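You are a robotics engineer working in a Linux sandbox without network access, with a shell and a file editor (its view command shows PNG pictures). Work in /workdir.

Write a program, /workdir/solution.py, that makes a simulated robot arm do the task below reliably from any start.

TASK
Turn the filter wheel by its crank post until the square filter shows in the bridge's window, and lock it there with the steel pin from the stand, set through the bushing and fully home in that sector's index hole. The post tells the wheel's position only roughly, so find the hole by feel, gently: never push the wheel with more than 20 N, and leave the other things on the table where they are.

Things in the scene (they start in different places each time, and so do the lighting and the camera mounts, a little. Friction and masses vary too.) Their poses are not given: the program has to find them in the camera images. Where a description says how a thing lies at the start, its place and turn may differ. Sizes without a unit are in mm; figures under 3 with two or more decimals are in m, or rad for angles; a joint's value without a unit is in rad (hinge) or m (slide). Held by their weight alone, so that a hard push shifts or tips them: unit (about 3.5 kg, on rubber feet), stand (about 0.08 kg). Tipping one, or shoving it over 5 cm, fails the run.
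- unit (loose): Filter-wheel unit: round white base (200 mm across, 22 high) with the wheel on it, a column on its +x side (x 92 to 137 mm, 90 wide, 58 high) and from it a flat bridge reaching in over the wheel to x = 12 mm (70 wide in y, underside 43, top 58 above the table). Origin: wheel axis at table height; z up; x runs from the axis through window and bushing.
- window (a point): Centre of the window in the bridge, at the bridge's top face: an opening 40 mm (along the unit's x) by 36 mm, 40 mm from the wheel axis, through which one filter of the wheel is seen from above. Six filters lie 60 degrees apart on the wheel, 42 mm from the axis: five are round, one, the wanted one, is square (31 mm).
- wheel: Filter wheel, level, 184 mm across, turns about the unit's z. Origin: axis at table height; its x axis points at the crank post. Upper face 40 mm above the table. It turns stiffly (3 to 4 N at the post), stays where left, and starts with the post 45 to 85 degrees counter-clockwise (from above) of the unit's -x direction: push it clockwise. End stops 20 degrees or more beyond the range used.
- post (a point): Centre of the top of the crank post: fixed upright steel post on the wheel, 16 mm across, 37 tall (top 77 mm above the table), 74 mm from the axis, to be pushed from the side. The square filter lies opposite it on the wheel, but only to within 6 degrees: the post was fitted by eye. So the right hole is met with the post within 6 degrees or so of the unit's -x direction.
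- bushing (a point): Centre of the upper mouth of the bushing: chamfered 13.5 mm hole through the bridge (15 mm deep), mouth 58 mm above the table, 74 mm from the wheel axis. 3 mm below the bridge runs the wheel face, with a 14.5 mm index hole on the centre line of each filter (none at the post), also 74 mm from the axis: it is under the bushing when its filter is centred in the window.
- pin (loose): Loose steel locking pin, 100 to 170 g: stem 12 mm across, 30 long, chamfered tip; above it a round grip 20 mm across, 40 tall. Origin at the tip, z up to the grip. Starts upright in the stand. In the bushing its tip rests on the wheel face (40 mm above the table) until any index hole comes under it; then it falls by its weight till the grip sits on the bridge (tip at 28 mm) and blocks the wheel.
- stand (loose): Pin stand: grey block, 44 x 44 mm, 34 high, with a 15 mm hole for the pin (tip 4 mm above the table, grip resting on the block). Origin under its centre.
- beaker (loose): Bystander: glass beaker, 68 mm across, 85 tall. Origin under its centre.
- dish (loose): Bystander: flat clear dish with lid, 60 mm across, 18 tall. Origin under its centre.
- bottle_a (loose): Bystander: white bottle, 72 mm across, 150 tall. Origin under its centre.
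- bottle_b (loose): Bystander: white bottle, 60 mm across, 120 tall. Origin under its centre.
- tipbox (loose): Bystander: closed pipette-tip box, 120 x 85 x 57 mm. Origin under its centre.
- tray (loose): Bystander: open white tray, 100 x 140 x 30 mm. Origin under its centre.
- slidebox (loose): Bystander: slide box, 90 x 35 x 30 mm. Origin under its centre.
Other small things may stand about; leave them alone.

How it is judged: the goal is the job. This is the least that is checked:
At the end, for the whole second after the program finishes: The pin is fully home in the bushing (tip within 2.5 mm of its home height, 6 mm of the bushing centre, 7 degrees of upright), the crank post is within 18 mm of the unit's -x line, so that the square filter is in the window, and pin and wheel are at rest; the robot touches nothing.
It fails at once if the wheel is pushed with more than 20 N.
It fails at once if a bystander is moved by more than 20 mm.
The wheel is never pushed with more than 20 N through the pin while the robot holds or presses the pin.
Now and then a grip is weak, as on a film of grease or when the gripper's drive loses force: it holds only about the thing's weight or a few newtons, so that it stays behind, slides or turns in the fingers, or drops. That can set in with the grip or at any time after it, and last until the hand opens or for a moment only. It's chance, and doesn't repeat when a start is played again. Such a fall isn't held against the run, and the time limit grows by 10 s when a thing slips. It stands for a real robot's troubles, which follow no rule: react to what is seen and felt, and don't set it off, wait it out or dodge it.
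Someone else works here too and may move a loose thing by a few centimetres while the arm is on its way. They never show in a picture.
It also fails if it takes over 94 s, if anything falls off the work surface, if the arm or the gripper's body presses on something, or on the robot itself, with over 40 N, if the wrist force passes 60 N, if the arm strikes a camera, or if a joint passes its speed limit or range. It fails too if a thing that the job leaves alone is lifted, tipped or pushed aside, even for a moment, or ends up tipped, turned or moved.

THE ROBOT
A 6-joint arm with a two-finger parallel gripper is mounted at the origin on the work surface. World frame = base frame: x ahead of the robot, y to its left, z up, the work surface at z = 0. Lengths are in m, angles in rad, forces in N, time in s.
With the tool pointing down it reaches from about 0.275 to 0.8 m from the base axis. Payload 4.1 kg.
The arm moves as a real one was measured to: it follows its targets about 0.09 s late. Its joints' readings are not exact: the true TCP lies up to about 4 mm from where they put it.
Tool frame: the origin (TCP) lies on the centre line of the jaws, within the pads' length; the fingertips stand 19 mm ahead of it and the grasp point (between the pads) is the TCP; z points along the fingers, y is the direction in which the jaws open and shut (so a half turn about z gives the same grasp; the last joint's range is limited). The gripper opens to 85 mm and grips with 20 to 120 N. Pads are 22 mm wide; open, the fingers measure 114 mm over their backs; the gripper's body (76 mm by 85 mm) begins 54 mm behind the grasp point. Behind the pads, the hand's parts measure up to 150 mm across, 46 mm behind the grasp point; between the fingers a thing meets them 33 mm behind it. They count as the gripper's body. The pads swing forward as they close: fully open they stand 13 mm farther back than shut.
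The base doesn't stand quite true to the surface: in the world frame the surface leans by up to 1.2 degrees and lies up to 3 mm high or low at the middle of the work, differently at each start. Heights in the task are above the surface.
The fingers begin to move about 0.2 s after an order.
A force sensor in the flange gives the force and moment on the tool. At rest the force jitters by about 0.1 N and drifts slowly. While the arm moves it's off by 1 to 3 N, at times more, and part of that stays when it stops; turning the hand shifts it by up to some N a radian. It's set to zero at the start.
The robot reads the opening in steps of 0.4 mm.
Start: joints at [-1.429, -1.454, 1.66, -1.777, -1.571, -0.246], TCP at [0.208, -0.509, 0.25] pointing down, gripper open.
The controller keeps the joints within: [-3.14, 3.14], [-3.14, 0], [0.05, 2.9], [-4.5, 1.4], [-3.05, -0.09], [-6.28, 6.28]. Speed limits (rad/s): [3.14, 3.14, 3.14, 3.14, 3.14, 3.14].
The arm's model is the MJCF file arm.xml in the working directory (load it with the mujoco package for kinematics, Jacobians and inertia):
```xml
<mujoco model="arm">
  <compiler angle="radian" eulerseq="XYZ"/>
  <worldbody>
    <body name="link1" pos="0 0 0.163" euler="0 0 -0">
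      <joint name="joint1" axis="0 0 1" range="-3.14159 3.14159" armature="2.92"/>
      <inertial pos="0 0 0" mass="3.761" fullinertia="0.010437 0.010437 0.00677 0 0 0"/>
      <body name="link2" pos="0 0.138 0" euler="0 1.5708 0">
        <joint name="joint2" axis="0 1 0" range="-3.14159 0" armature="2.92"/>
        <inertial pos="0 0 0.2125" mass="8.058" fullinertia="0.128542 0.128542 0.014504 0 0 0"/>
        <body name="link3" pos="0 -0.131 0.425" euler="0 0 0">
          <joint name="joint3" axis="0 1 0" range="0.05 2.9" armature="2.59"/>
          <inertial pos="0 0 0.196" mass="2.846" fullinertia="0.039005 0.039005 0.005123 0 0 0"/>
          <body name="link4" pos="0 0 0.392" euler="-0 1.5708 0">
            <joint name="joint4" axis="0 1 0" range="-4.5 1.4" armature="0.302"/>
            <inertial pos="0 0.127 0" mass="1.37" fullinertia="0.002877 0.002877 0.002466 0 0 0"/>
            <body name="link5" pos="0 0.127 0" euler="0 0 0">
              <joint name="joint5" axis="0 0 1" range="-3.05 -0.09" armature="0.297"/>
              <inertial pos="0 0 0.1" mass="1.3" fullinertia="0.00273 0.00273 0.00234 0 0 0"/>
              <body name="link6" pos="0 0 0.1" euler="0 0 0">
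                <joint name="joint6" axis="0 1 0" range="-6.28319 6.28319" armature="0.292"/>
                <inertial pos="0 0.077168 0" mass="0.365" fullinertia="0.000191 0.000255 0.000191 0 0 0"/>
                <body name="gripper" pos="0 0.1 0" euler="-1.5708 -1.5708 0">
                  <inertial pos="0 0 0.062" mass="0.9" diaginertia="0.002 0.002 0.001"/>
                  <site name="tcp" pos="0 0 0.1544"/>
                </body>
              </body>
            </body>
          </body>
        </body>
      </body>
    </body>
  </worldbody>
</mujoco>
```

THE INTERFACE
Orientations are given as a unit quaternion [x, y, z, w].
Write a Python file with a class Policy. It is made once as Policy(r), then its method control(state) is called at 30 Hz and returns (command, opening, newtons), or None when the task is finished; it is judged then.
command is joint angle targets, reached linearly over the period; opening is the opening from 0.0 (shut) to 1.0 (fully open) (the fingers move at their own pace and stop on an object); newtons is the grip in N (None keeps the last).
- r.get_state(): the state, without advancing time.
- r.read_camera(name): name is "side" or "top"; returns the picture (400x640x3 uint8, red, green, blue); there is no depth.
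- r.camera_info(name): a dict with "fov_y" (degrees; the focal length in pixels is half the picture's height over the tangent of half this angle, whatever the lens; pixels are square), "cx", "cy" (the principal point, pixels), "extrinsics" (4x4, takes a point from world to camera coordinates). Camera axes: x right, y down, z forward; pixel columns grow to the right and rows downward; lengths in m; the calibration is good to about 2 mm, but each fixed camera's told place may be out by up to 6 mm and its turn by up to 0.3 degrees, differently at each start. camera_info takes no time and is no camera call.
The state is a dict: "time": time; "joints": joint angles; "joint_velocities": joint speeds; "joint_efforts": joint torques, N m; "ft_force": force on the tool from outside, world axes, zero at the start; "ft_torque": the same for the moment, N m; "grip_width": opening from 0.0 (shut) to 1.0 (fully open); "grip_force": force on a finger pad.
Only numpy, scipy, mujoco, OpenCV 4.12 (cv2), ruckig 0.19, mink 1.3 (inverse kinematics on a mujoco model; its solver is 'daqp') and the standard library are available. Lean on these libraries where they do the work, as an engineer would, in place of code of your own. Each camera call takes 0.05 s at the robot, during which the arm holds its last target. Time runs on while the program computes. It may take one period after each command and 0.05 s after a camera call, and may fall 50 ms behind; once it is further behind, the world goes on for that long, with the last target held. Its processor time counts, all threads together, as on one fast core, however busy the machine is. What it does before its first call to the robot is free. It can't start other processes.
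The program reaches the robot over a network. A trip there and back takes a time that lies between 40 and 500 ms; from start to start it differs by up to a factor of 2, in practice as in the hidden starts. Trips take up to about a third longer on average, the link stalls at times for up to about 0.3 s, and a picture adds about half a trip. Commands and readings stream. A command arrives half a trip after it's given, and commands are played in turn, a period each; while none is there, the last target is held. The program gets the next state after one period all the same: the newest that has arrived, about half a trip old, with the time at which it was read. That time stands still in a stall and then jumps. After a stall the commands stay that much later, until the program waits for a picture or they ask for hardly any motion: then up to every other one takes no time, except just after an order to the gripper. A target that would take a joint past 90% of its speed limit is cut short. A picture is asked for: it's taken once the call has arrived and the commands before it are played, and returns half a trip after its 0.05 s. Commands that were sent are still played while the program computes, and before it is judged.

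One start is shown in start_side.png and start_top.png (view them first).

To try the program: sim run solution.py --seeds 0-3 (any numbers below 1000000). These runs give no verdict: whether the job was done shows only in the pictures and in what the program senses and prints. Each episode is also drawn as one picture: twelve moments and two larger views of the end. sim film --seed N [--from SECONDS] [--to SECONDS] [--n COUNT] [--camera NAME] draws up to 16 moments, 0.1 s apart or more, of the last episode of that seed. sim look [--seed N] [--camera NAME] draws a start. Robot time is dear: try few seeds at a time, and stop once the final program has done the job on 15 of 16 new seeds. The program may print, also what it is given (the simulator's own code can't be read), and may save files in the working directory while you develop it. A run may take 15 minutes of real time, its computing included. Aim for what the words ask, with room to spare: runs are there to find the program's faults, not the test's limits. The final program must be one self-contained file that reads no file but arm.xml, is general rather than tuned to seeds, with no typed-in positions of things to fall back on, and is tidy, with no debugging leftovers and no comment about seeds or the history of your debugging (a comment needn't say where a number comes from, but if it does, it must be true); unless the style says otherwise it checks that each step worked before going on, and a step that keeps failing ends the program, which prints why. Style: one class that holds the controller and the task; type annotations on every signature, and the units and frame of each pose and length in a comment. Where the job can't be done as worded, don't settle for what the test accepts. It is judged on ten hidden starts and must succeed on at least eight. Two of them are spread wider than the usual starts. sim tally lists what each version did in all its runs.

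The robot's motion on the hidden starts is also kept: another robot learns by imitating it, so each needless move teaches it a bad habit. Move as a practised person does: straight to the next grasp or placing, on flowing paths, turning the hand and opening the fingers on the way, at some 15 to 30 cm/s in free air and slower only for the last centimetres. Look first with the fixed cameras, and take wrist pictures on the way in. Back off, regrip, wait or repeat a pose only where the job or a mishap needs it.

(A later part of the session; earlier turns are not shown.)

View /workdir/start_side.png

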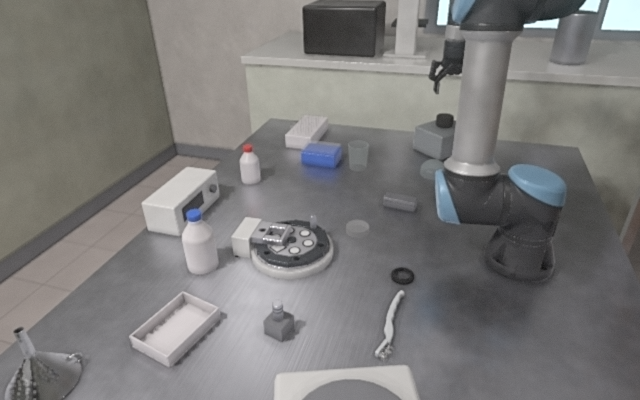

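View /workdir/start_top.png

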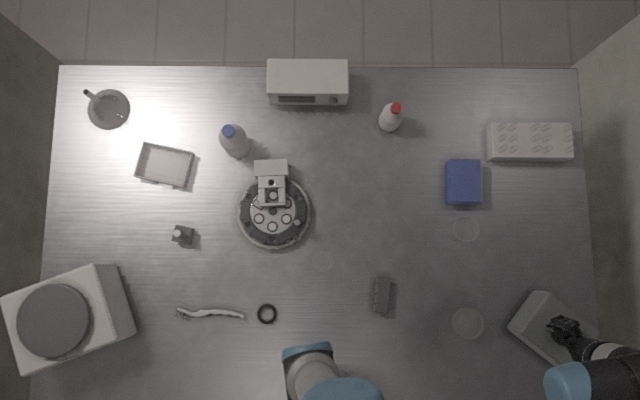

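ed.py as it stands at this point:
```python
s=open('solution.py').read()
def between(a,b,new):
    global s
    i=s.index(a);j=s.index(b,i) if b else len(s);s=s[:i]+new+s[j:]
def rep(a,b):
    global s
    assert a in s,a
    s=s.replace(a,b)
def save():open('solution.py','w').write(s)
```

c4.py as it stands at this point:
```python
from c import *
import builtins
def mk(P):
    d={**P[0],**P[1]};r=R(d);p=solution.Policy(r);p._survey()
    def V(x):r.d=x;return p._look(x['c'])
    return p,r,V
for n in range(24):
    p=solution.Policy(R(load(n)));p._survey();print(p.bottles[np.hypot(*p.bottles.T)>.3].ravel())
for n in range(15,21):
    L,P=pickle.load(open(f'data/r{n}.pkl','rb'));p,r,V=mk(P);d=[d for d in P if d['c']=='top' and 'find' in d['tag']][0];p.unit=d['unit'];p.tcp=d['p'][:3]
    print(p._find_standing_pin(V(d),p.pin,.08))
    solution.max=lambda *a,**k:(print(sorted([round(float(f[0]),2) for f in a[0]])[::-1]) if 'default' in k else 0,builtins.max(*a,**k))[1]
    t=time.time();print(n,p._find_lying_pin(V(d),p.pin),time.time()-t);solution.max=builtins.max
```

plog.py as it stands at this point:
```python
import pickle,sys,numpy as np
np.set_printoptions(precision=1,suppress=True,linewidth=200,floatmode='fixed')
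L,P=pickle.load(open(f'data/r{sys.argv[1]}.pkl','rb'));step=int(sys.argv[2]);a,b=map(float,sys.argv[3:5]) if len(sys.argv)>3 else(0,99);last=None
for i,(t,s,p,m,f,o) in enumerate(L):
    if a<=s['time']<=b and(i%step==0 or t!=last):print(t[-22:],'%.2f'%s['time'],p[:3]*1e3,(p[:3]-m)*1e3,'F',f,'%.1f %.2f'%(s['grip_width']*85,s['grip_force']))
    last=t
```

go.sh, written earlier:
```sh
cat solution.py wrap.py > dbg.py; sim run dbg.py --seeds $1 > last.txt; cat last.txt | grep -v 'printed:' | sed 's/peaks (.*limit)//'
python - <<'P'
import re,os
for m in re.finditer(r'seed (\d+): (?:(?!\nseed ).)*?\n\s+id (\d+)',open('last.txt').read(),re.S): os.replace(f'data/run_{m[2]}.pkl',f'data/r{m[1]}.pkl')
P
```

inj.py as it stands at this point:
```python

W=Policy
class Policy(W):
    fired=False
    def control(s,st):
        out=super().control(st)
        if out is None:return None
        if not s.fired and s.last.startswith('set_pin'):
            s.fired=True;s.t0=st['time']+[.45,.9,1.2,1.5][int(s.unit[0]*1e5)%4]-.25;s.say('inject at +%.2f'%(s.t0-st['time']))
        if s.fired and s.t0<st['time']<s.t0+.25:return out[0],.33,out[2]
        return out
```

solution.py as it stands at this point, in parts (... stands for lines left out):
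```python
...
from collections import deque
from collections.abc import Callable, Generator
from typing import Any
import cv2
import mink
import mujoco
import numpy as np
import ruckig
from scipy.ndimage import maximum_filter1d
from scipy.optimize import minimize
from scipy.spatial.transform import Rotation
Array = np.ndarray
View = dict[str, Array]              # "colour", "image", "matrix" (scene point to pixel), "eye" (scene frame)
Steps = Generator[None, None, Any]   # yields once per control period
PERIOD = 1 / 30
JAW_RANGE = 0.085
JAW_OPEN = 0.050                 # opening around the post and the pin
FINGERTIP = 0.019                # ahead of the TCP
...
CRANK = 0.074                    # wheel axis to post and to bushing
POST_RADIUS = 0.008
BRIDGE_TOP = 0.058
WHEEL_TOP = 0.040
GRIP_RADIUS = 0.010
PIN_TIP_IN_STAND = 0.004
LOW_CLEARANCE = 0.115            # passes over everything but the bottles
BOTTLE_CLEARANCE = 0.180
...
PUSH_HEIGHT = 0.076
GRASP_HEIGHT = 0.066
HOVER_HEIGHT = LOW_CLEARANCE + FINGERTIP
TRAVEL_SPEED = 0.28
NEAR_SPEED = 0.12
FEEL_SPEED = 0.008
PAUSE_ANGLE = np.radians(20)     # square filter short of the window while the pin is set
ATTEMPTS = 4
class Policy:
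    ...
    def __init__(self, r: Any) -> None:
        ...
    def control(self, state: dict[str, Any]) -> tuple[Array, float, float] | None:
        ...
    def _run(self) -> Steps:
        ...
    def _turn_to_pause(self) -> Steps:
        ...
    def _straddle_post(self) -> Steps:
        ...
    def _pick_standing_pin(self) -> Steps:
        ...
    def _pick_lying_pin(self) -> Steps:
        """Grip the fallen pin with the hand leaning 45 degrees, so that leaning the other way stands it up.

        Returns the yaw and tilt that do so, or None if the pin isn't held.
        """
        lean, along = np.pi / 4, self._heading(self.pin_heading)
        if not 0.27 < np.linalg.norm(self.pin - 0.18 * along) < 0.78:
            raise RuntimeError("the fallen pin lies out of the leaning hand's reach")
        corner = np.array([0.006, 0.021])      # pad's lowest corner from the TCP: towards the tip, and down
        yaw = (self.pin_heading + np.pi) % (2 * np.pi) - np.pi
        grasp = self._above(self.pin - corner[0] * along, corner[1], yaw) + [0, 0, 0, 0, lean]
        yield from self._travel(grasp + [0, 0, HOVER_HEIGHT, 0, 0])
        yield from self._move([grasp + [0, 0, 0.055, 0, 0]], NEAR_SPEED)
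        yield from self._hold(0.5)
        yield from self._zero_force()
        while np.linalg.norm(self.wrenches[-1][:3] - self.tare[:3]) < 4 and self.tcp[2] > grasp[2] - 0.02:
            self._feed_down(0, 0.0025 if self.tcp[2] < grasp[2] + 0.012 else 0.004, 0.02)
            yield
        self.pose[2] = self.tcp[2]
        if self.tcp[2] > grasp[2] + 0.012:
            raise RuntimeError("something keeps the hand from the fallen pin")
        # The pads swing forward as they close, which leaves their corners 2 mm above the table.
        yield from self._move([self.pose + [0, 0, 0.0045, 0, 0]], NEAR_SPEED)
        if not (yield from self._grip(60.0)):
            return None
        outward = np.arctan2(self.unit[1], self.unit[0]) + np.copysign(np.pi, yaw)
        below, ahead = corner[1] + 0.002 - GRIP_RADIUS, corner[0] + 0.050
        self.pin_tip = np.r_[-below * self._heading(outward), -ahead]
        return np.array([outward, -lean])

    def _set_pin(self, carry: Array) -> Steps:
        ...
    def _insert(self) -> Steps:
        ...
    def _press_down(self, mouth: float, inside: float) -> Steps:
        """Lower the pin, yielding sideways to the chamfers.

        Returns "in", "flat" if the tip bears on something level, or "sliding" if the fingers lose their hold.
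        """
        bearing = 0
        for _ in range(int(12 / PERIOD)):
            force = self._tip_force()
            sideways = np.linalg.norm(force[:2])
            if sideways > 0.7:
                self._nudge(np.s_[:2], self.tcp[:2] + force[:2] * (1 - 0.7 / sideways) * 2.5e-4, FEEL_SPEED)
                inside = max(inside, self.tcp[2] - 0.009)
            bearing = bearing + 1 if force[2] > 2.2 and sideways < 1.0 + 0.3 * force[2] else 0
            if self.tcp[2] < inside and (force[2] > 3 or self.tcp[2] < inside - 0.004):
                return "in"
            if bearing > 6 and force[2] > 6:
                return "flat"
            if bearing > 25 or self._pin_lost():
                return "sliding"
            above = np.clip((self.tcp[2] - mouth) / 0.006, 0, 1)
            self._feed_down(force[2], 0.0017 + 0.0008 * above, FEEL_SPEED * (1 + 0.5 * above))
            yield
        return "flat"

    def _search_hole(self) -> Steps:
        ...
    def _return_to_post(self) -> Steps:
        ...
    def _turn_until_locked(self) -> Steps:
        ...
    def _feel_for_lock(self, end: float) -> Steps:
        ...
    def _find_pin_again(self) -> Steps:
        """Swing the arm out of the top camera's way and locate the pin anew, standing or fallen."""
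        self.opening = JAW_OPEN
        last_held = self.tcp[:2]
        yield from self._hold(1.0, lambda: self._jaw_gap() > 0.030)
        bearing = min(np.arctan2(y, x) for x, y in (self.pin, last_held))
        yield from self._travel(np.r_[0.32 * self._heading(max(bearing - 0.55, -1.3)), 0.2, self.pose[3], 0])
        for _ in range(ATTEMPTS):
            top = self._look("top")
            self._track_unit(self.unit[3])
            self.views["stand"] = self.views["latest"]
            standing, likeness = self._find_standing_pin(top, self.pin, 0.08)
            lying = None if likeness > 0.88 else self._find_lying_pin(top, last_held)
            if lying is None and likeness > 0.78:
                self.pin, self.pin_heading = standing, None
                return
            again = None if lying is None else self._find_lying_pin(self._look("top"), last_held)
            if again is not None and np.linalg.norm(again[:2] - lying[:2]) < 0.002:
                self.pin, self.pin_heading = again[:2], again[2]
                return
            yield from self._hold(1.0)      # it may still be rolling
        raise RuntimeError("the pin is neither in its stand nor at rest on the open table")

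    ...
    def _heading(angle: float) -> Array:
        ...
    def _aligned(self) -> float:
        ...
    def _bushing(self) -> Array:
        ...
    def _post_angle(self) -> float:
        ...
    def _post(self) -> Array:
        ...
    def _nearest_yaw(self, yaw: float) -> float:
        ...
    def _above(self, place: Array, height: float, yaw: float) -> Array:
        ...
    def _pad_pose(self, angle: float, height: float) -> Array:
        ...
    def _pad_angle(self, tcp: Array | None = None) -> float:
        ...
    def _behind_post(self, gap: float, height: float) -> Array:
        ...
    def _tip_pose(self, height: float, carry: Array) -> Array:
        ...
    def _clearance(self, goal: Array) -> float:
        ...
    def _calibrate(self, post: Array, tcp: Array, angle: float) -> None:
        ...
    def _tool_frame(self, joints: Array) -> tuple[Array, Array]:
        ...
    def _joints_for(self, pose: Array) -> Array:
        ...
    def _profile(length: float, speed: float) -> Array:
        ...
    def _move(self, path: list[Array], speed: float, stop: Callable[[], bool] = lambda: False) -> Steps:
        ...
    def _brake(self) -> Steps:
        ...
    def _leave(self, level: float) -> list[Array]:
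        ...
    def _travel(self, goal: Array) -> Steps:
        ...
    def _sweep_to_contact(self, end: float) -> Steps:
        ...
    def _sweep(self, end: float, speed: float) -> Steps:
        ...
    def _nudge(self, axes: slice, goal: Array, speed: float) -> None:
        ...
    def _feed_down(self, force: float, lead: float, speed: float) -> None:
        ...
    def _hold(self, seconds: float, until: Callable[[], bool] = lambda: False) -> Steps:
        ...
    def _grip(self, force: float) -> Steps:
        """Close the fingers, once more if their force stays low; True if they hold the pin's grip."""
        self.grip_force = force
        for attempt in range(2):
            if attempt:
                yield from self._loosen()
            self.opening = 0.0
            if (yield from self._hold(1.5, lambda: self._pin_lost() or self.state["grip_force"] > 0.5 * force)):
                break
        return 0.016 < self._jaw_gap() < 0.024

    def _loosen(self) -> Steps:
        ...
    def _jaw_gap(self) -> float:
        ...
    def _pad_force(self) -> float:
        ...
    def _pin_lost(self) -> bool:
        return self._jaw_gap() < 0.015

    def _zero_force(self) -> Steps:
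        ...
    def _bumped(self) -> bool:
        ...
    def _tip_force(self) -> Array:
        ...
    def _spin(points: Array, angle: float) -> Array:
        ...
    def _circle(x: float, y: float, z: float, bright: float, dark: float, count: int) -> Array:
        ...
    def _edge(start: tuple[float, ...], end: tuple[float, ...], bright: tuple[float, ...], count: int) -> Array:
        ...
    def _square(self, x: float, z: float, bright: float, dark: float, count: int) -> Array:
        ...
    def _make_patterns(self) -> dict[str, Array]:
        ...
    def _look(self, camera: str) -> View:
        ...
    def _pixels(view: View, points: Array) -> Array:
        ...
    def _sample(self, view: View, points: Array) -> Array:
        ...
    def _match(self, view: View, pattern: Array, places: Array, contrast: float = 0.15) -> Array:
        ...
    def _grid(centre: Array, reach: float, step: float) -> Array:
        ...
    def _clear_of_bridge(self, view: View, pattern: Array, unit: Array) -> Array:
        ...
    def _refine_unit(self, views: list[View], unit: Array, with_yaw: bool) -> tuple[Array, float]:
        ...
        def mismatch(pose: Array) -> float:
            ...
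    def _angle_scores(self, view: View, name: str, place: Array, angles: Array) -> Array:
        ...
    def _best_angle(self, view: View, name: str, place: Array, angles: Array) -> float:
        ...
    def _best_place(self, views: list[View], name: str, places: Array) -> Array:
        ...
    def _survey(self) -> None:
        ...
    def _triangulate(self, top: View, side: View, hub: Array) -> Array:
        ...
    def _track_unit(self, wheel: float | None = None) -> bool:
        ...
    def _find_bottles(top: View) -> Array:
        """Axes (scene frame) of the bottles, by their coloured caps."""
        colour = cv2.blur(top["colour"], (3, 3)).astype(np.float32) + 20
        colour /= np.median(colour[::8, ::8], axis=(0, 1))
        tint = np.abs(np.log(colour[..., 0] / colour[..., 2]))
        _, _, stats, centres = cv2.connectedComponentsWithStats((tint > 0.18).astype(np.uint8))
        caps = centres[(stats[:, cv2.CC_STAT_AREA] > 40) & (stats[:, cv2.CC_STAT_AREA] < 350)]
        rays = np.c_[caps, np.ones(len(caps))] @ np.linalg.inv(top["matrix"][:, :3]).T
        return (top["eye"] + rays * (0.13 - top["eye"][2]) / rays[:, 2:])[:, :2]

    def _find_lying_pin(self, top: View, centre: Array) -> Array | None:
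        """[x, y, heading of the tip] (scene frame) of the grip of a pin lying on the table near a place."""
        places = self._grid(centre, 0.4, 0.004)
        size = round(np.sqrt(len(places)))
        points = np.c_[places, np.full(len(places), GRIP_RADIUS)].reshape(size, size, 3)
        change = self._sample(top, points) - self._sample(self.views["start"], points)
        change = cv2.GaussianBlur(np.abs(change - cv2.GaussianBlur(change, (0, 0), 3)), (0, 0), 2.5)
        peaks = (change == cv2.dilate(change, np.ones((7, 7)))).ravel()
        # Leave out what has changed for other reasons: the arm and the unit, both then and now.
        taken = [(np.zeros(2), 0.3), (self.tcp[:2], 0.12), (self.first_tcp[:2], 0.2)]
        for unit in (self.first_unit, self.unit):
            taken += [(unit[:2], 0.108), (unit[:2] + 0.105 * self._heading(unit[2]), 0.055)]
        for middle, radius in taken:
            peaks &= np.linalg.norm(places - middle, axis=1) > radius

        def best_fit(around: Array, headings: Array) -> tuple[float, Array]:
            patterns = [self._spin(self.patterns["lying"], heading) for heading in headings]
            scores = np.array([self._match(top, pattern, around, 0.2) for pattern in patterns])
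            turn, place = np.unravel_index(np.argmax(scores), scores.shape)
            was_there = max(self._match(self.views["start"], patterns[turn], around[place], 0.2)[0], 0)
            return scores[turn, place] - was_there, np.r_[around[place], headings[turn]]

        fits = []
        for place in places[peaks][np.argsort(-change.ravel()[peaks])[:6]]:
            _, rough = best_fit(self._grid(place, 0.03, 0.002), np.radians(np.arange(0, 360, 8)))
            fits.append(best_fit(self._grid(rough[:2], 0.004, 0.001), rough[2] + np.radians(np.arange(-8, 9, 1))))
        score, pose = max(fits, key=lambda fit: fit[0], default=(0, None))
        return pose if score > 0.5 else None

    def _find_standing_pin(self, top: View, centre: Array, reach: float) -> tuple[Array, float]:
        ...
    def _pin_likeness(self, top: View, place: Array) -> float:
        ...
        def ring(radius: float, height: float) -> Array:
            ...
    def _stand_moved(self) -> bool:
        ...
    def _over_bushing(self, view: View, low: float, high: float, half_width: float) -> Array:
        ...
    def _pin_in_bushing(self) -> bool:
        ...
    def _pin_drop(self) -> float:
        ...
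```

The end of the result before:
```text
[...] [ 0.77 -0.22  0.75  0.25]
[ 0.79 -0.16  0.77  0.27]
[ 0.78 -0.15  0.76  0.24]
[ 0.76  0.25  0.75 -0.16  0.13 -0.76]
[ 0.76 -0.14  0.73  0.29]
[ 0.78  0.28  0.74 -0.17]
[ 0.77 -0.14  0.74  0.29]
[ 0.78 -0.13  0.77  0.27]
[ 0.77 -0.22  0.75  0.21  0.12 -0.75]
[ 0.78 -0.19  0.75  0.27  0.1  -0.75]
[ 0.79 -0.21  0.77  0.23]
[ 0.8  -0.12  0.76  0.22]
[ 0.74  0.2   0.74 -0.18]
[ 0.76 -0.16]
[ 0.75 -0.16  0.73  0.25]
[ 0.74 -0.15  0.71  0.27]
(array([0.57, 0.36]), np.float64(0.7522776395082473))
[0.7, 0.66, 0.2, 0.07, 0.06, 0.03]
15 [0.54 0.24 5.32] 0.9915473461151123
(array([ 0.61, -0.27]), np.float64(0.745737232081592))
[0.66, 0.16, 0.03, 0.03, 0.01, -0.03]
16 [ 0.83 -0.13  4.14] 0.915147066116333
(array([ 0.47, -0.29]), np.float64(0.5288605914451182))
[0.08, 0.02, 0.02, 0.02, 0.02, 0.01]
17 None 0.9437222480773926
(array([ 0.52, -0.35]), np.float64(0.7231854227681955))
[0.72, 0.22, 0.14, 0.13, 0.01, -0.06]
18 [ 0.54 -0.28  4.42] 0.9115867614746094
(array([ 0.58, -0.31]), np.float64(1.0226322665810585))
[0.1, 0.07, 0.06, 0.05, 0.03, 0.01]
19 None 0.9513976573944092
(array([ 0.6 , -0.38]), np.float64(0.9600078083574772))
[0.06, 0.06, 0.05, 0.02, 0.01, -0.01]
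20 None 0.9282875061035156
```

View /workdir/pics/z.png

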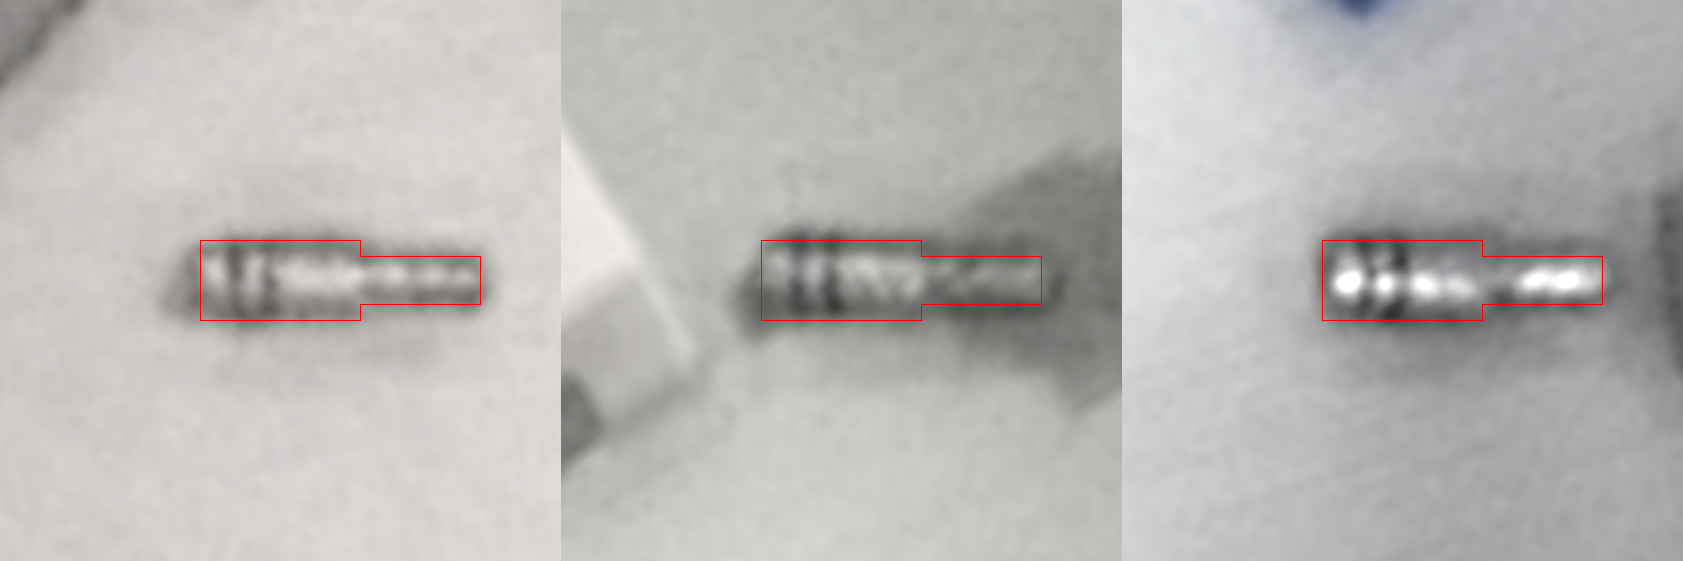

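```bash
cd /workdir; python - <<'E'
from ed import *
between('            again = None if lying','            yield from self._hold(1.0)      #','''            if lying is not None:
                pattern = self._spin(self.patterns["lying"], lying[2])
                if self._match(self._look("top"), pattern, lying[:2], 0.2)[0] > 0.4:
                    self.pin, self.pin_heading = lying[:2], lying[2]
                    return
''')
rep("score > 0.5 else","score > 0.4 else");rep("tint > 0.18","tint > 0.13")
save()
E
python c4.py | head -24 | cut -c1-50 | paste - - -
sed -i 's/\[.45,.9,1.2,1.5\]/[.95,1.05,1.1,1.2]/' inj.py; bash go.sh 15,18,21,22 inj.py | grep -v -e drawn -e calib -e track
```

```text
[ 0.76 -0.19  0.72  0.26]	[ 0.77  0.24  0.73 -0.17]	[ 0.8  -0.16  0.73  0.26]
[ 0.77 -0.2   0.7   0.21]	[ 0.74 -0.14  0.72  0.2 ]	[ 0.77 -0.19  0.73  0.25]
[ 0.76 -0.17  0.73  0.28]	[ 0.76 -0.15  0.73  0.19  0.13 -0.74]	[ 0.77 -0.22  0.75  0.25]
[ 0.79 -0.16  0.77  0.27]	[ 0.78 -0.15  0.76  0.24]	[ 0.76  0.25  0.75 -0.16  0.13 -0.76]
[ 0.76 -0.14  0.73  0.29]	[ 0.78  0.28  0.74 -0.17]	[ 0.77 -0.14  0.74  0.29]
[ 0.78 -0.13  0.77  0.27]	[ 0.77 -0.22  0.75  0.21  0.12 -0.75]	[ 0.78 -0.19  0.75  0.27  0.1  -0.75]
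[ 0.79 -0.21  0.77  0.23]	[ 0.8  -0.12  0.76  0.22]	[ 0.74  0.2   0.74 -0.18]
[ 0.76 -0.16]	[ 0.75 -0.16  0.73  0.25]	[ 0.74 -0.15  0.71  0.27]
seed 15: ran (58.55 s, 2.14 s of it while the program computed)
  : {'wrist_N': 11.95, 'joint_speed': 0.55}
    11.7 inject at +0.95
    13.7 REFIND
    16.4 refound [  93.7 -176.4]
    30.0 REFIND
    33.1 refound [-0.9 -0.6]
    49.9 pressed in [-0.2  0.   9.3] [ 0.4  0.  -0.4]
    55.8 lock True -2.4
    56.7 drop 12
    Done: the square filter is in the window and the pin locks the wheel.
    id 88085
seed 18: ran (45.37 s, 1.23 s of it while the program computed)
  : {'wrist_N': 23.74, 'joint_speed': 0.59}; upsets: ['unit was moved 35 mm at 2.8 s']
    12.7 inject at +0.85
    14.6 REFIND
    17.5 refound [ 39.5 156. ]
    36.8 pressed flat [ 0.3 -0.3 -9.1] [ 0.2  0.8 10.6]
    37.2 search True [-0.8 -0.4 -8.7]
    42.8 lock True -2.4
    43.7 drop 12
    Done: the square filter is in the window and the pin locks the wheel.
    id 28544
seed 21: ran (40.37 s, 1.18 s of it while the program computed)
  : {'wrist_N': 39.38, 'joint_speed': 0.52}
    10.6 inject at +0.85
    12.5 REFIND
    14.7 refound [ -13.4 -161.5]
    32.7 pressed in [-0.1  0.1  4.7] [-0.1 -0.   0.1]
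    37.8 lock True -1.2
    38.7 drop 13
    Done: the square filter is in the window and the pin locks the wheel.
    id 71229
seed 22: ran (43.23 s, 1.18 s of it while the program computed)
  : {'wrist_N': 31.08, 'joint_speed': 0.6}
    11.5 inject at +0.70
    13.3 REFIND
    16.1 refound [54.9 82.3]
    34.5 pressed in [ 0.3 -0.1 -2.3] [ 2.8 -0.4  0.7]
    40.6 lock True -2.7
    41.5 drop 12
    Done: the square filter is in the window and the pin locks the wheel.
    id 74615
4 run
```

```bash
cd /workdir; python plog.py 21 6 18 33 | cut -c1-110; python plog.py 15 8 24 31| cut -c1-110; sim film --seed 21 --from 19 --to 36 --n 12
```

```text
_lying_pin/travel/move 18.18 [400.1 -33.4 179.6] [18.6 18.4 -3.3] F [-0.6  2.1  0.2] 50.0 0.00
_lying_pin/travel/move 18.38 [414.5 -19.2 177.0] [18.7 18.3 -3.3] F [-1.3  2.1  0.0] 50.0 0.00
_lying_pin/travel/move 18.57 [429.0  -5.0 174.5] [18.7 18.3 -3.2] F [-2.1  2.1  0.7] 50.0 0.00
_lying_pin/travel/move 18.77 [443.5   9.2 171.9] [18.7 18.3 -3.2] F [-2.6  1.4 -0.3] 50.0 0.00
_lying_pin/travel/move 18.98 [458.0  23.4 169.4] [18.7 18.3 -3.2] F [-3.2  0.9 -0.1] 50.0 0.00
_lying_pin/travel/move 19.18 [472.5  37.6 166.8] [18.7 18.3 -3.2] F [-3.9  0.1  0.3] 50.0 0.00
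_lying_pin/travel/move 19.38 [487.0  51.8 164.2] [18.8 18.2 -3.1] F [-4.7 -1.1  1.4] 50.0 0.00
_lying_pin/travel/move 19.57 [501.5  66.0 161.7] [18.8 18.3 -3.1] F [-4.1 -2.1  0.3] 50.0 0.00
_lying_pin/travel/move 19.77 [516.0  80.2 159.1] [18.8 18.3 -3.1] F [-4.3 -3.8  1.2] 50.0 0.00
_lying_pin/travel/move 19.98 [529.9  93.8 156.7] [18.2 17.8 -3.0] F [-3.2 -4.9  0.8] 50.0 0.00
_lying_pin/travel/move 20.18 [538.2 102.0 155.2] [12.1 12.1 -2.0] F [-2.1 -5.9  0.7] 50.0 0.00
_lying_pin/travel/move 20.38 [539.9 103.6 154.9] [ 3.4  3.7 -0.5] F [-0.8 -6.4  0.6] 50.0 0.00
pick_lying_pin/move 20.41 [539.9 103.6 154.9] [ 2.4  2.6 -0.4] F [-0.7 -6.4  0.6] 50.0 0.00
pick_lying_pin/move 20.57 [539.9 103.6 148.5] [ 0.0  0.2 -6.5] F [-0.5 -6.4  0.4] 50.0 0.00
pick_lying_pin/move 20.77 [539.9 103.6 125.6] [ -0.1   0.0 -26.4] F [-0.6 -6.7  1.2] 50.0 0.00
pick_lying_pin/move 20.98 [539.9 103.6 101.6] [ -0.1   0.0 -31.0] F [-0.6 -6.8  0.9] 50.0 0.00
pick_lying_pin/move 21.18 [539.9 103.6  80.0] [ -0.0   0.0 -28.7] F [-0.7 -7.0  1.0] 50.0 0.00
pick_lying_pin/move 21.38 [539.9 103.6  75.9] [ 0.0 -0.0 -9.5] F [-0.6 -6.8  0.6] 50.0 0.00
pick_lying_pin/hold 21.41 [539.9 103.6  75.9] [ 0.1 -0.0 -6.5] F [-0.6 -6.7  0.3] 50.0 0.00
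pick_lying_pin/hold 21.57 [539.9 103.6  75.9] [ 0.1 -0.0 -0.2] F [-0.7 -6.9  0.7] 50.0 0.00
pick_lying_pin/hold 21.77 [539.9 103.6  75.9] [ 0.0 -0.0  0.0] F [-0.7 -7.3  1.4] 50.0 0.00
ng_pin/zero_force/hold 21.91 [539.9 103.6  75.9] [ 0.0 -0.0  0.0] F [-0.7 -7.2  1.3] 50.0 0.00
pick_lying_pin 21.98 [539.9 103.6  75.3] [ 0.0  0.0 -0.7] F [-0.0 -0.0  0.0] 50.0 0.00
pick_lying_pin 22.18 [539.9 103.6  71.8] [-0.0  0.0 -4.0] F [0.0 0.0 0.1] 50.0 0.00
pick_lying_pin 22.38 [539.9 103.6  68.5] [ 0.0 -0.0 -4.0] F [ 0.2  0.8 -1.1] 50.0 0.00
pick_lying_pin 22.57 [539.9 103.6  65.6] [-0.0 -0.0 -4.0] F [ 0.1  0.5 -0.6] 50.0 0.00
pick_lying_pin 22.77 [539.9 103.6  62.6] [-0.0 -0.0 -4.0] F [0.0 0.0 0.0] 50.0 0.00
pick_lying_pin 22.98 [539.9 103.6  59.5] [ 0.0  0.0 -4.0] F [ 0.1  0.6 -0.7] 50.0 0.00
pick_lying_pin 23.18 [539.9 103.6  56.3] [-0.0 -0.0 -4.0] F [ 0.1  0.1 -0.1] 50.0 0.00
pick_lying_pin 23.38 [539.9 103.6  53.2] [-0.0  0.0 -4.0] F [ 0.1  0.4 -0.5] 50.0 0.00
pick_lying_pin 23.57 [539.9 103.6  50.2] [-0.0  0.0 -4.0] F [ 0.0 -0.3  0.4] 50.0 0.00
pick_lying_pin 23.77 [539.9 103.6  47.1] [-0.0 -0.0 -4.0] F [ 0.1  0.2 -0.3] 50.0 0.00
pick_lying_pin 23.98 [539.9 103.6  44.0] [ 0.0 -0.0 -4.0] F [ 0.1  0.2 -0.3] 50.0 0.00
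pick_lying_pin 24.18 [539.9 103.6  40.9] [-0.0  0.0 -4.0] F [ 0.1  0.4 -0.5] 50.0 0.00
pick_lying_pin 24.38 [539.9 103.6  37.8] [-0.0  0.0 -4.0] F [ 0.2  0.9 -1.0] 50.0 0.00
pick_lying_pin 24.57 [539.9 103.6  34.7] [ 0.0  0.0 -4.0] F [ 0.1  0.5 -0.6] 50.0 0.00
pick_lying_pin 24.77 [539.9 103.6  31.6] [-0.0  0.0 -4.0] F [ 0.2  0.9 -1.2] 50.0 0.00
pick_lying_pin 24.98 [539.9 103.6  30.0] [ 0.0 -0.0 -2.5] F [ 0.1  0.1 -0.0] 50.0 0.00
pick_lying_pin 25.18 [539.9 103.6  27.1] [ 0.0 -0.0 -2.5] F [ 0.1  0.1 -0.4] 50.0 0.00
pick_lying_pin 25.38 [539.9 103.6  25.3] [-0.0  0.0 -2.5] F [ 0.1  0.4 -0.6] 50.0 0.00
pick_lying_pin 25.57 [539.9 103.6  23.6] [-0.0  0.0 -2.5] F [ 0.1  0.3 -0.3] 50.0 0.00
pick_lying_pin 25.77 [539.9 103.6  21.7] [-0.0  0.0 -2.5] F [ 0.2  0.8 -0.9] 50.0 0.00
pick_lying_pin 25.98 [539.9 103.6  19.7] [ 0.0 -0.0 -2.5] F [ 0.1  0.4 -0.5] 50.0 0.00
pick_lying_pin 26.18 [539.9 103.6  17.7] [ 0.0  0.0 -2.5] F [ 0.1  0.3 -0.4] 50.0 0.00
pick_lying_pin/move 26.27 [539.9 103.6  19.4] [-0.1 -0.0  0.0] F [-2.1  0.7  4.0] 50.0 4.31
pick_lying_pin/move 26.38 [539.9 103.6  21.1] [-0.2 -0.0  2.1] F [-14.0   1.3  24.2] 50.0 13.64
pick_lying_pin/move 26.57 [539.9 103.6  23.9] [-0.0  0.1  3.8] F [-0.0  0.7 -0.7] 50.0 0.00
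ck_lying_pin/grip/hold 26.61 [539.9 103.6  23.9] [-0.0  0.0  3.2] F [ 0.1  0.7 -1.0] 50.0 0.00
ck_lying_pin/grip/hold 26.77 [539.9 103.6  23.9] [-0.1  0.0  0.2] F [ 0.3  1.1 -1.2] 50.0 0.00
ck_lying_pin/grip/hold 26.98 [539.9 103.6  23.9] [-0.0  0.0 -0.0] F [ 0.2  1.0 -1.2] 47.5 0.00
set_pin/move 27.18 [539.9 103.6  23.9] [-0.0 -0.0  0.0] F [-0.4  1.3  1.7] 18.5 32.88
set_pin/move 27.38 [539.9 103.6  33.8] [-0.1 -0.0  9.8] F [0.1 1.4 1.1] 17.5 59.02
set_pin/move 27.57 [539.9 103.6  70.6] [ 0.3 -0.0 41.8] F [ 0.5  0.9 -4.1] 17.5 58.91
set_pin/move 27.77 [539.9 103.6 124.1] [ 0.2  0.0 66.7] F [ 0.4  0.4 -3.6] 17.5 58.91
set_pin/move 27.98 [539.7 101.9 161.0] [-0.3 -1.6 52.6] F [ 0.4  0.5 -2.9] 17.5 58.91
set_pin/move 28.18 [538.2  89.4 170.9] [ -1.8 -13.4  18.7] F [ 0.4  0.9 -2.6] 17.5 58.88
set_pin/move 28.38 [535.4  66.1 170.9] [ -3.4 -27.8   1.4] F [ 0.6  0.6 -1.9] 17.5 58.81
set_pin/move 28.57 [532.3  40.7 170.9] [ -3.9 -32.6   0.4] F [ 1.3  1.8 -3.3] 17.5 58.78
set_pin/move 28.77 [529.2  15.4 170.9] [ -3.9 -32.8   0.4] F [ 1.5  2.7 -3.0] 17.5 58.77
set_pin/move 28.98 [526.1  -9.9 170.9] [ -4.0 -32.8   0.3] F [ 1.4  3.8 -3.0] 17.5 58.77
set_pin/move 29.18 [523.0 -35.2 170.9] [ -4.1 -32.8   0.3] F [ 0.9  5.0 -2.4] 17.5 58.76
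set_pin/move 29.38 [519.9 -60.5 170.9] [ -4.3 -32.8   0.3] F [-0.0  6.0 -2.6] 17.5 58.77
set_pin/move 29.57 [516.9 -85.6 170.9] [ -4.3 -32.6   0.3] F [-1.4  6.8 -2.4] 17.5 58.77
set_pin/move 29.77 [ 514.7 -103.7  168.9] [ -3.5 -25.5  -1.4] F [-2.7  7.4 -2.9] 17.5 58.79
set_pin/move 29.98 [ 514.0 -109.5  150.8] [ -1.3 -10.1 -18.8] F [-5.1  7.5 -1.7] 17.5 58.81
set_pin/move 30.18 [ 514.0 -109.6  139.1] [  0.0  -0.7 -17.4] F [-5.7  7.6 -2.0] 17.5 58.83
et_pin/zero_force/hold 30.27 [ 514.0 -109.6  138.9] [ 0.2  0.1 -7.7] F [-6.1  7.7 -2.1] 17.5 58.83
/press_down/press_down 30.61 [ 514.0 -109.6  138.5] [ 0.1 -0.0 -0.2] F [-0.0  0.0  0.0] 17.5 58.83
/press_down/press_down 30.64 [ 514.0 -109.6  138.1] [ 0.1 -0.0 -0.6] F [ 0.1 -0.0 -0.2] 17.5 58.83
/press_down/press_down 30.84 [ 514.0 -109.6  136.0] [ 0.1 -0.0 -2.5] F [ 0.2  0.0 -0.2] 17.5 58.83
/press_down/press_down 31.04 [ 514.0 -109.6  133.8] [ 0.1 -0.0 -2.5] F [ 0.2  0.0 -0.5] 17.5 58.83
/press_down/press_down 31.24 [ 514.0 -109.6  131.7] [ 0.1 -0.0 -2.5] F [ 0.2 -0.0 -0.4] 17.5 58.83
/press_down/press_down 31.44 [ 514.0 -109.6  129.7] [ 0.1 -0.0 -2.5] F [ 0.6 -0.1 -0.8] 17.5 58.83
/press_down/press_down 31.64 [ 513.9 -109.5  127.6] [ 0.0 -0.0 -2.5] F [ 0.8 -0.0 -1.0] 17.5 58.83
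/press_down/press_down 31.84 [ 513.9 -109.5  125.5] [ 0.1 -0.0 -2.5] F [-0.0 -0.0  0.0] 17.5 58.83
/press_down/press_down 32.04 [ 513.9 -109.5  123.4] [ 0.1 -0.0 -2.5] F [ 0.4 -0.0 -0.6] 17.5 58.83
/press_down/press_down 32.24 [ 513.9 -109.5  121.3] [ 0.1 -0.0 -2.5] F [ 0.2 -0.0 -0.3] 17.5 58.83
/press_down/press_down 32.44 [ 513.9 -109.5  119.2] [ 0.1 -0.0 -2.5] F [-0.2 -0.1  0.2] 17.5 58.83
/press_down/press_down 32.64 [ 513.9 -109.5  117.2] [ 0.1 -0.0 -2.5] F [ 0.5 -0.1 -0.8] 17.5 58.83
set_pin/hold 32.74 [ 513.8 -109.5  119.1] [0.0 0.0 0.5] F [-0.1 -0.0  0.1] 17.5 58.83
set_pin/hold 32.84 [ 513.8 -109.5  119.1] [0.0 0.0 1.5] F [-0.2 -0.1  0.1] 17.5 58.83
pick_lying_pin/hold 24.08 [646.7 169.9  75.3] [ -0.0  -0.0 -13.9] F [ 2.7 -4.3 -1.6] 50.0 0.00
pick_lying_pin/hold 24.35 [646.7 169.9  75.3] [ 0.1 -0.0 -0.0] F [ 3.1 -5.0 -0.8] 50.0 0.00
ng_pin/zero_force/hold 24.58 [646.7 169.9  75.3] [ 0.0 -0.0  0.0] F [ 3.2 -4.9 -0.6] 50.0 0.00
ng_pin/zero_force/hold 24.62 [646.7 169.9  75.3] [0.0 0.0 0.0] F [ 3.1 -4.9 -0.7] 50.0 0.00
pick_lying_pin 24.65 [646.7 169.9  74.6] [-0.0 -0.0 -0.7] F [-0.0 -0.0  0.0] 50.0 0.00
pick_lying_pin 24.88 [646.7 169.9  71.3] [ 0.0 -0.0 -4.0] F [ 0.1 -0.1  0.2] 50.0 0.00
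pick_lying_pin 25.15 [646.7 169.9  67.6] [ 0.0 -0.0 -4.0] F [-0.2  0.2 -0.4] 50.0 0.00
pick_lying_pin 25.42 [646.7 169.9  64.7] [-0.0 -0.0 -4.0] F [-0.1  0.1 -0.1] 50.0 0.00
pick_lying_pin 25.68 [646.7 169.9  61.9] [-0.0 -0.0 -4.0] F [-0.1  0.2 -0.1] 50.0 0.00
pick_lying_pin 25.95 [646.7 169.9  58.7] [-0.0 -0.0 -4.0] F [-0.0 -0.1  0.3] 50.0 0.00
pick_lying_pin 26.22 [646.7 169.9  55.3] [ 0.0 -0.0 -4.0] F [-0.2  0.4 -0.5] 50.0 0.00
pick_lying_pin 26.48 [646.7 169.9  52.0] [ 0.0 -0.0 -4.0] F [-0.1  0.1  0.1] 50.0 0.00
pick_lying_pin 26.75 [646.7 169.9  48.8] [-0.0 -0.0 -4.0] F [-0.2  0.1  0.1] 50.0 0.00
pick_lying_pin 27.02 [646.7 169.9  45.7] [-0.0 -0.0 -4.0] F [-0.2  0.1  0.1] 50.0 0.00
pick_lying_pin 27.28 [646.7 169.9  42.5] [-0.0  0.0 -4.0] F [-0.0 -0.2  0.4] 50.0 0.00
pick_lying_pin 27.55 [646.7 169.9  39.3] [ 0.0 -0.0 -4.0] F [-0.0 -0.2  0.3] 50.0 0.00
pick_lying_pin 27.82 [646.7 169.9  36.1] [-0.0  0.0 -4.0] F [ 0.1 -0.2  0.3] 50.0 0.00
pick_lying_pin 28.08 [646.7 169.9  32.9] [-0.0 -0.0 -4.0] F [-0.1 -0.2  0.5] 50.0 0.00
pick_lying_pin 28.35 [646.7 169.9  29.7] [-0.0  0.0 -4.0] F [-0.1  0.2 -0.0] 50.0 0.00
pick_lying_pin 28.62 [646.7 169.9  28.0] [ 0.0  0.0 -2.5] F [ 0.0 -0.1  0.4] 50.0 0.00
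pick_lying_pin 28.88 [646.7 169.9  26.2] [-0.0  0.0 -2.5] F [-0.1  0.1  0.2] 50.0 0.00
pick_lying_pin/move 29.02 [646.7 169.9  27.4] [-0.1 -0.0  0.0] F [-1.6  0.6  2.6] 50.0 0.00
pick_lying_pin/move 29.15 [646.7 169.9  30.0] [-0.2 -0.0  3.0] F [-2.5 -0.1  6.5] 50.0 0.00
ck_lying_pin/grip/hold 29.35 [646.7 169.9  31.9] [ 0.3 -0.1  4.9] F [-2.4  0.6 -1.0] 50.0 0.00
ck_lying_pin/grip/hold 29.42 [646.7 169.9  31.9] [ 0.1 -0.0  3.6] F [-0.0  0.3 -0.3] 50.0 0.00
ck_lying_pin/grip/hold 29.68 [646.7 169.9  31.9] [-0.0  0.0 -0.0] F [-0.2  0.3 -0.3] 50.0 0.00
ck_lying_pin/grip/hold 29.95 [646.7 169.9  31.9] [-0.0 -0.0 -0.0] F [-0.1  0.3 -0.2] 24.5 0.00
in/find_pin_again/hold 30.02 [646.7 169.9  31.9] [-0.1 -0.0 -0.2] F [-0.4  1.2  3.6] 15.7 60.29
in/find_pin_again/hold 30.22 [646.7 169.9  31.9] [-0.1 -0.0 -0.4] F [-1.1  0.7  4.5] 15.7 58.56
in/find_pin_again/hold 30.48 [646.7 169.9  31.9] [-0.0  0.0 -0.1] F [ 0.1 -0.0 -0.6] 21.7 0.00
_pin_again/travel/move 30.55 [646.7 169.9  31.9] [-0.0  0.0  0.0] F [-0.1  0.2 -0.1] 31.4 0.00
_pin_again/travel/move 30.75 [646.7 169.9  41.8] [-0.0  0.0  9.9] F [-0.1  0.2 -0.1] 50.0 0.00
picture: /workdir/pics/part_0_21.png
```

```bash
cd /workdir; python - <<'E'
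from ed import *
between('        bearing = 0\n','            bearing = bearing + 1','''        bearing = guided = 0
        noise = 2.0 if self.pose[4] else 0.7      # a leaning hand mixes the upward force's noise in
        for _ in range(int(12 / PERIOD)):
            force = self._tip_force()
            sideways = np.linalg.norm(force[:2])
            guided = guided + 1 if sideways > noise else 0
            if guided:
                self._nudge(np.s_[:2], self.tcp[:2] + force[:2] * (1 - noise / sideways) * 2.5e-4, FEEL_SPEED)
            if guided > 3:
                inside = max(inside, self.tcp[2] - 0.009)
''')
rep("force[2] > 2.2 and sideways < 1.0 + 0.3","force[2] > 2.2 and sideways < noise + 0.3 + 0.3")
rep("noise + 0.3 + 0.3 * force[2]","noise + 0.35 * force[2]")
rep("0.0025 if self.tcp[2] < grasp[2] + 0.012 else 0.004","0.0014 if self.tcp[2] < grasp[2] + 0.008 else 0.003")
rep("leaves their corners 2 mm","leaves their corners about 1 mm");rep("[0, 0, 0.0045, 0, 0]","[0, 0, 0.0035, 0, 0]");rep("corner[1] + 0.002 -","corner[1] + 0.001 -")
rep("return 0.016 < self._jaw_gap() < 0.024","return not self._pin_lost() and self._jaw_gap() < 0.024");rep("self._jaw_gap() < 0.015","self._jaw_gap() < 0.014")
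rep("grasp + [0, 0, 0.055, 0, 0]","grasp + [0, 0, 0.045, 0, 0]")
save()
E
cat > inj2.py <<'E'

W=Policy
class Policy(W):
    n=0;k=0;m=0
    def _set_pin(s,c):
        a=s.unit[0]*1e4;s.pin_tip[:2]+=.006*np.array([np.cos(a),np.sin(a)]);s.say('tip error',s.pin_tip*1e3)
        return (yield from super()._set_pin(c))
    def _press_down(s,*a):
        r=yield from super()._press_down(*a);s.k+=1
        return 'sliding' if s.k==1 and r=='flat' and s.pin[1]>0 else r
    def _pin_drop(s):
        s.n+=1;r=super()._pin_drop();return 0 if s.n==1 else r
    def _stand_moved(s):
        s.m+=1;return super()._stand_moved() or s.m==1
E
bash go.sh 10-13 inj2.py | grep -v -e drawn -e calib;  bash go.sh 15,21 inj.py | grep -v -e drawn -e calib -e track
```

```text
seed 10: ran (29.88 s, 1.23 s of it while the program computed)
  : {'wrist_N': 9.92, 'joint_speed': 0.29}
    7.1 track False [0. 0.] [ 0.  19.7]
    9.2 REFIND
    11.3 track False [0. 0.] [ 0.  19.2]
    11.3 refound [0. 0.]
    15.7 tip error [  4.2   4.3 -62. ]
    22.4 pressed flat [ 0.3 -0.  -3.9] [-2.6  0.2 10.4]
    23.4 REFIND
    26.5 track False [0. 0.] [ 0.  19.4]
    26.5 refound [ 319.1 -132.2]
    Stopped: the fallen pin lies out of the leaning hand's reach
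    id 48564
seed 11: ran (37.07 s, 0.23 s of it while the program computed)
  : {'wrist_N': 15.04, 'joint_speed': 0.37}
    5.8 track False [0. 0.] [ 0. 18.]
    8.9 REFIND
    11.0 track False [0. 0.] [ 0.  18.2]
    11.0 refound [0. 0.]
    15.2 tip error [  3.2  -5.  -62. ]
    20.4 pressed flat [ 0.6 -0.1 10.1] [-2.   2.4 16.2]
    21.5 pressed flat [ 0.8 -0.1 10. ] [-0.9  1.2  6.7]
    22.8 search False [-1.7 -3.7  9.6]
    25.0 pressed in [-0.2 -5.5 -4.9] [ 0.9 -0.3 -0.4]
    29.5 lock True -2.3
    30.4 track False [0. 0.] [ 0.  -2.8]
    30.4 drop 12
    34.6 lock True 2.4
    35.5 track False [0. 0.] [0.  3.6]
    35.5 drop 10
    Done: the square filter is in the window and the pin locks the wheel.
    id 68386
seed 12: ran (38.35 s, 0.23 s of it while the program computed)
  : {'wrist_N': 11.3, 'joint_speed': 0.32}
    6.8 track False [0. 0.] [ 0.  18.1]
    9.5 REFIND
    11.9 track False [0. 0.] [ 0.  17.8]
    11.9 refound [0. 0.]
    16.4 tip error [  0.9  -5.9 -62. ]
    22.7 pressed flat [ 0.3  0.  -2.9] [-3.6  0.5 11.3]
    23.9 search False [-2.4 -3.1 -2.9]
    26.2 pressed in [ -1.2  -5.9 -17.2] [ 0.4 -0.3  0.4]
    30.4 lock True -0.8
    31.3 track False [0. 0.] [ 0.  -1.2]
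    31.3 drop 12
    35.8 lock True 3.9
    36.7 track False [0. 0.] [0.  2.7]
    36.7 drop 11
    Done: the square filter is in the window and the pin locks the wheel.
    id 19498
seed 13: ran (39.92 s, 0.21 s of it while the program computed)
  : {'wrist_N': 14.15, 'joint_speed': 0.38}; upsets: ['unit was moved 32 mm at 2.8 s']
    3.4 track True [-17.4 -26.5] [-0.2 49.2]
    7.5 track False [0. 0.] [ 0.  18.5]
    9.9 REFIND
    12.1 track False [0. 0.] [ 0.  18.4]
    12.1 refound [0. 0.]
    16.3 tip error [  0.5  -6.  -62. ]
    22.5 pressed flat [ 0.4  0.  -2.6] [-4.2  1.5 16.3]
    23.6 pressed flat [ 0.6  0.  -2.8] [-1.9  1.1  8. ]
    25.0 search False [-1.2 -3.9 -3. ]
    27.5 pressed in [  0.3  -6.1 -17.3] [ 0.6 -0.5  0.2]
    32.0 lock True -1.6
    32.9 track False [0. 0.] [ 0.  -1.9]
    32.9 drop 12
    37.4 lock True 3.1
    38.2 track False [0. 0.] [0.  2.5]
    38.2 drop 11
    Done: the square filter is in the window and the pin locks the wheel.
    id 773
4 run
seed 15: ran (49.81 s, 1.22 s of it while the program computed)
  : {'wrist_N': 11.6, 'joint_speed': 0.56}
    11.7 inject at +0.95
    13.7 REFIND
    16.4 refound [  92.5 -157. ]
    41.1 pressed in [  1.3  -0.3 -14. ] [ 2.4  0.3 -0. ]
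    47.1 lock True -2.8
    48.0 drop 12
    Done: the square filter is in the window and the pin locks the wheel.
    id 88085
seed 21: ran (43.76 s, 1.18 s of it while the program computed)
  : {'wrist_N': 20.69, 'joint_speed': 0.54}
    10.5 inject at +0.85
    12.4 REFIND
    14.6 refound [ -12.6 -160. ]
    36.0 pressed in [  0.   -1.2 -14. ] [ 0.5 -2.2  0. ]
    41.2 lock True -1.7
    42.1 drop 12
    Done: the square filter is in the window and the pin locks the wheel.
    id 71229
2 run
```

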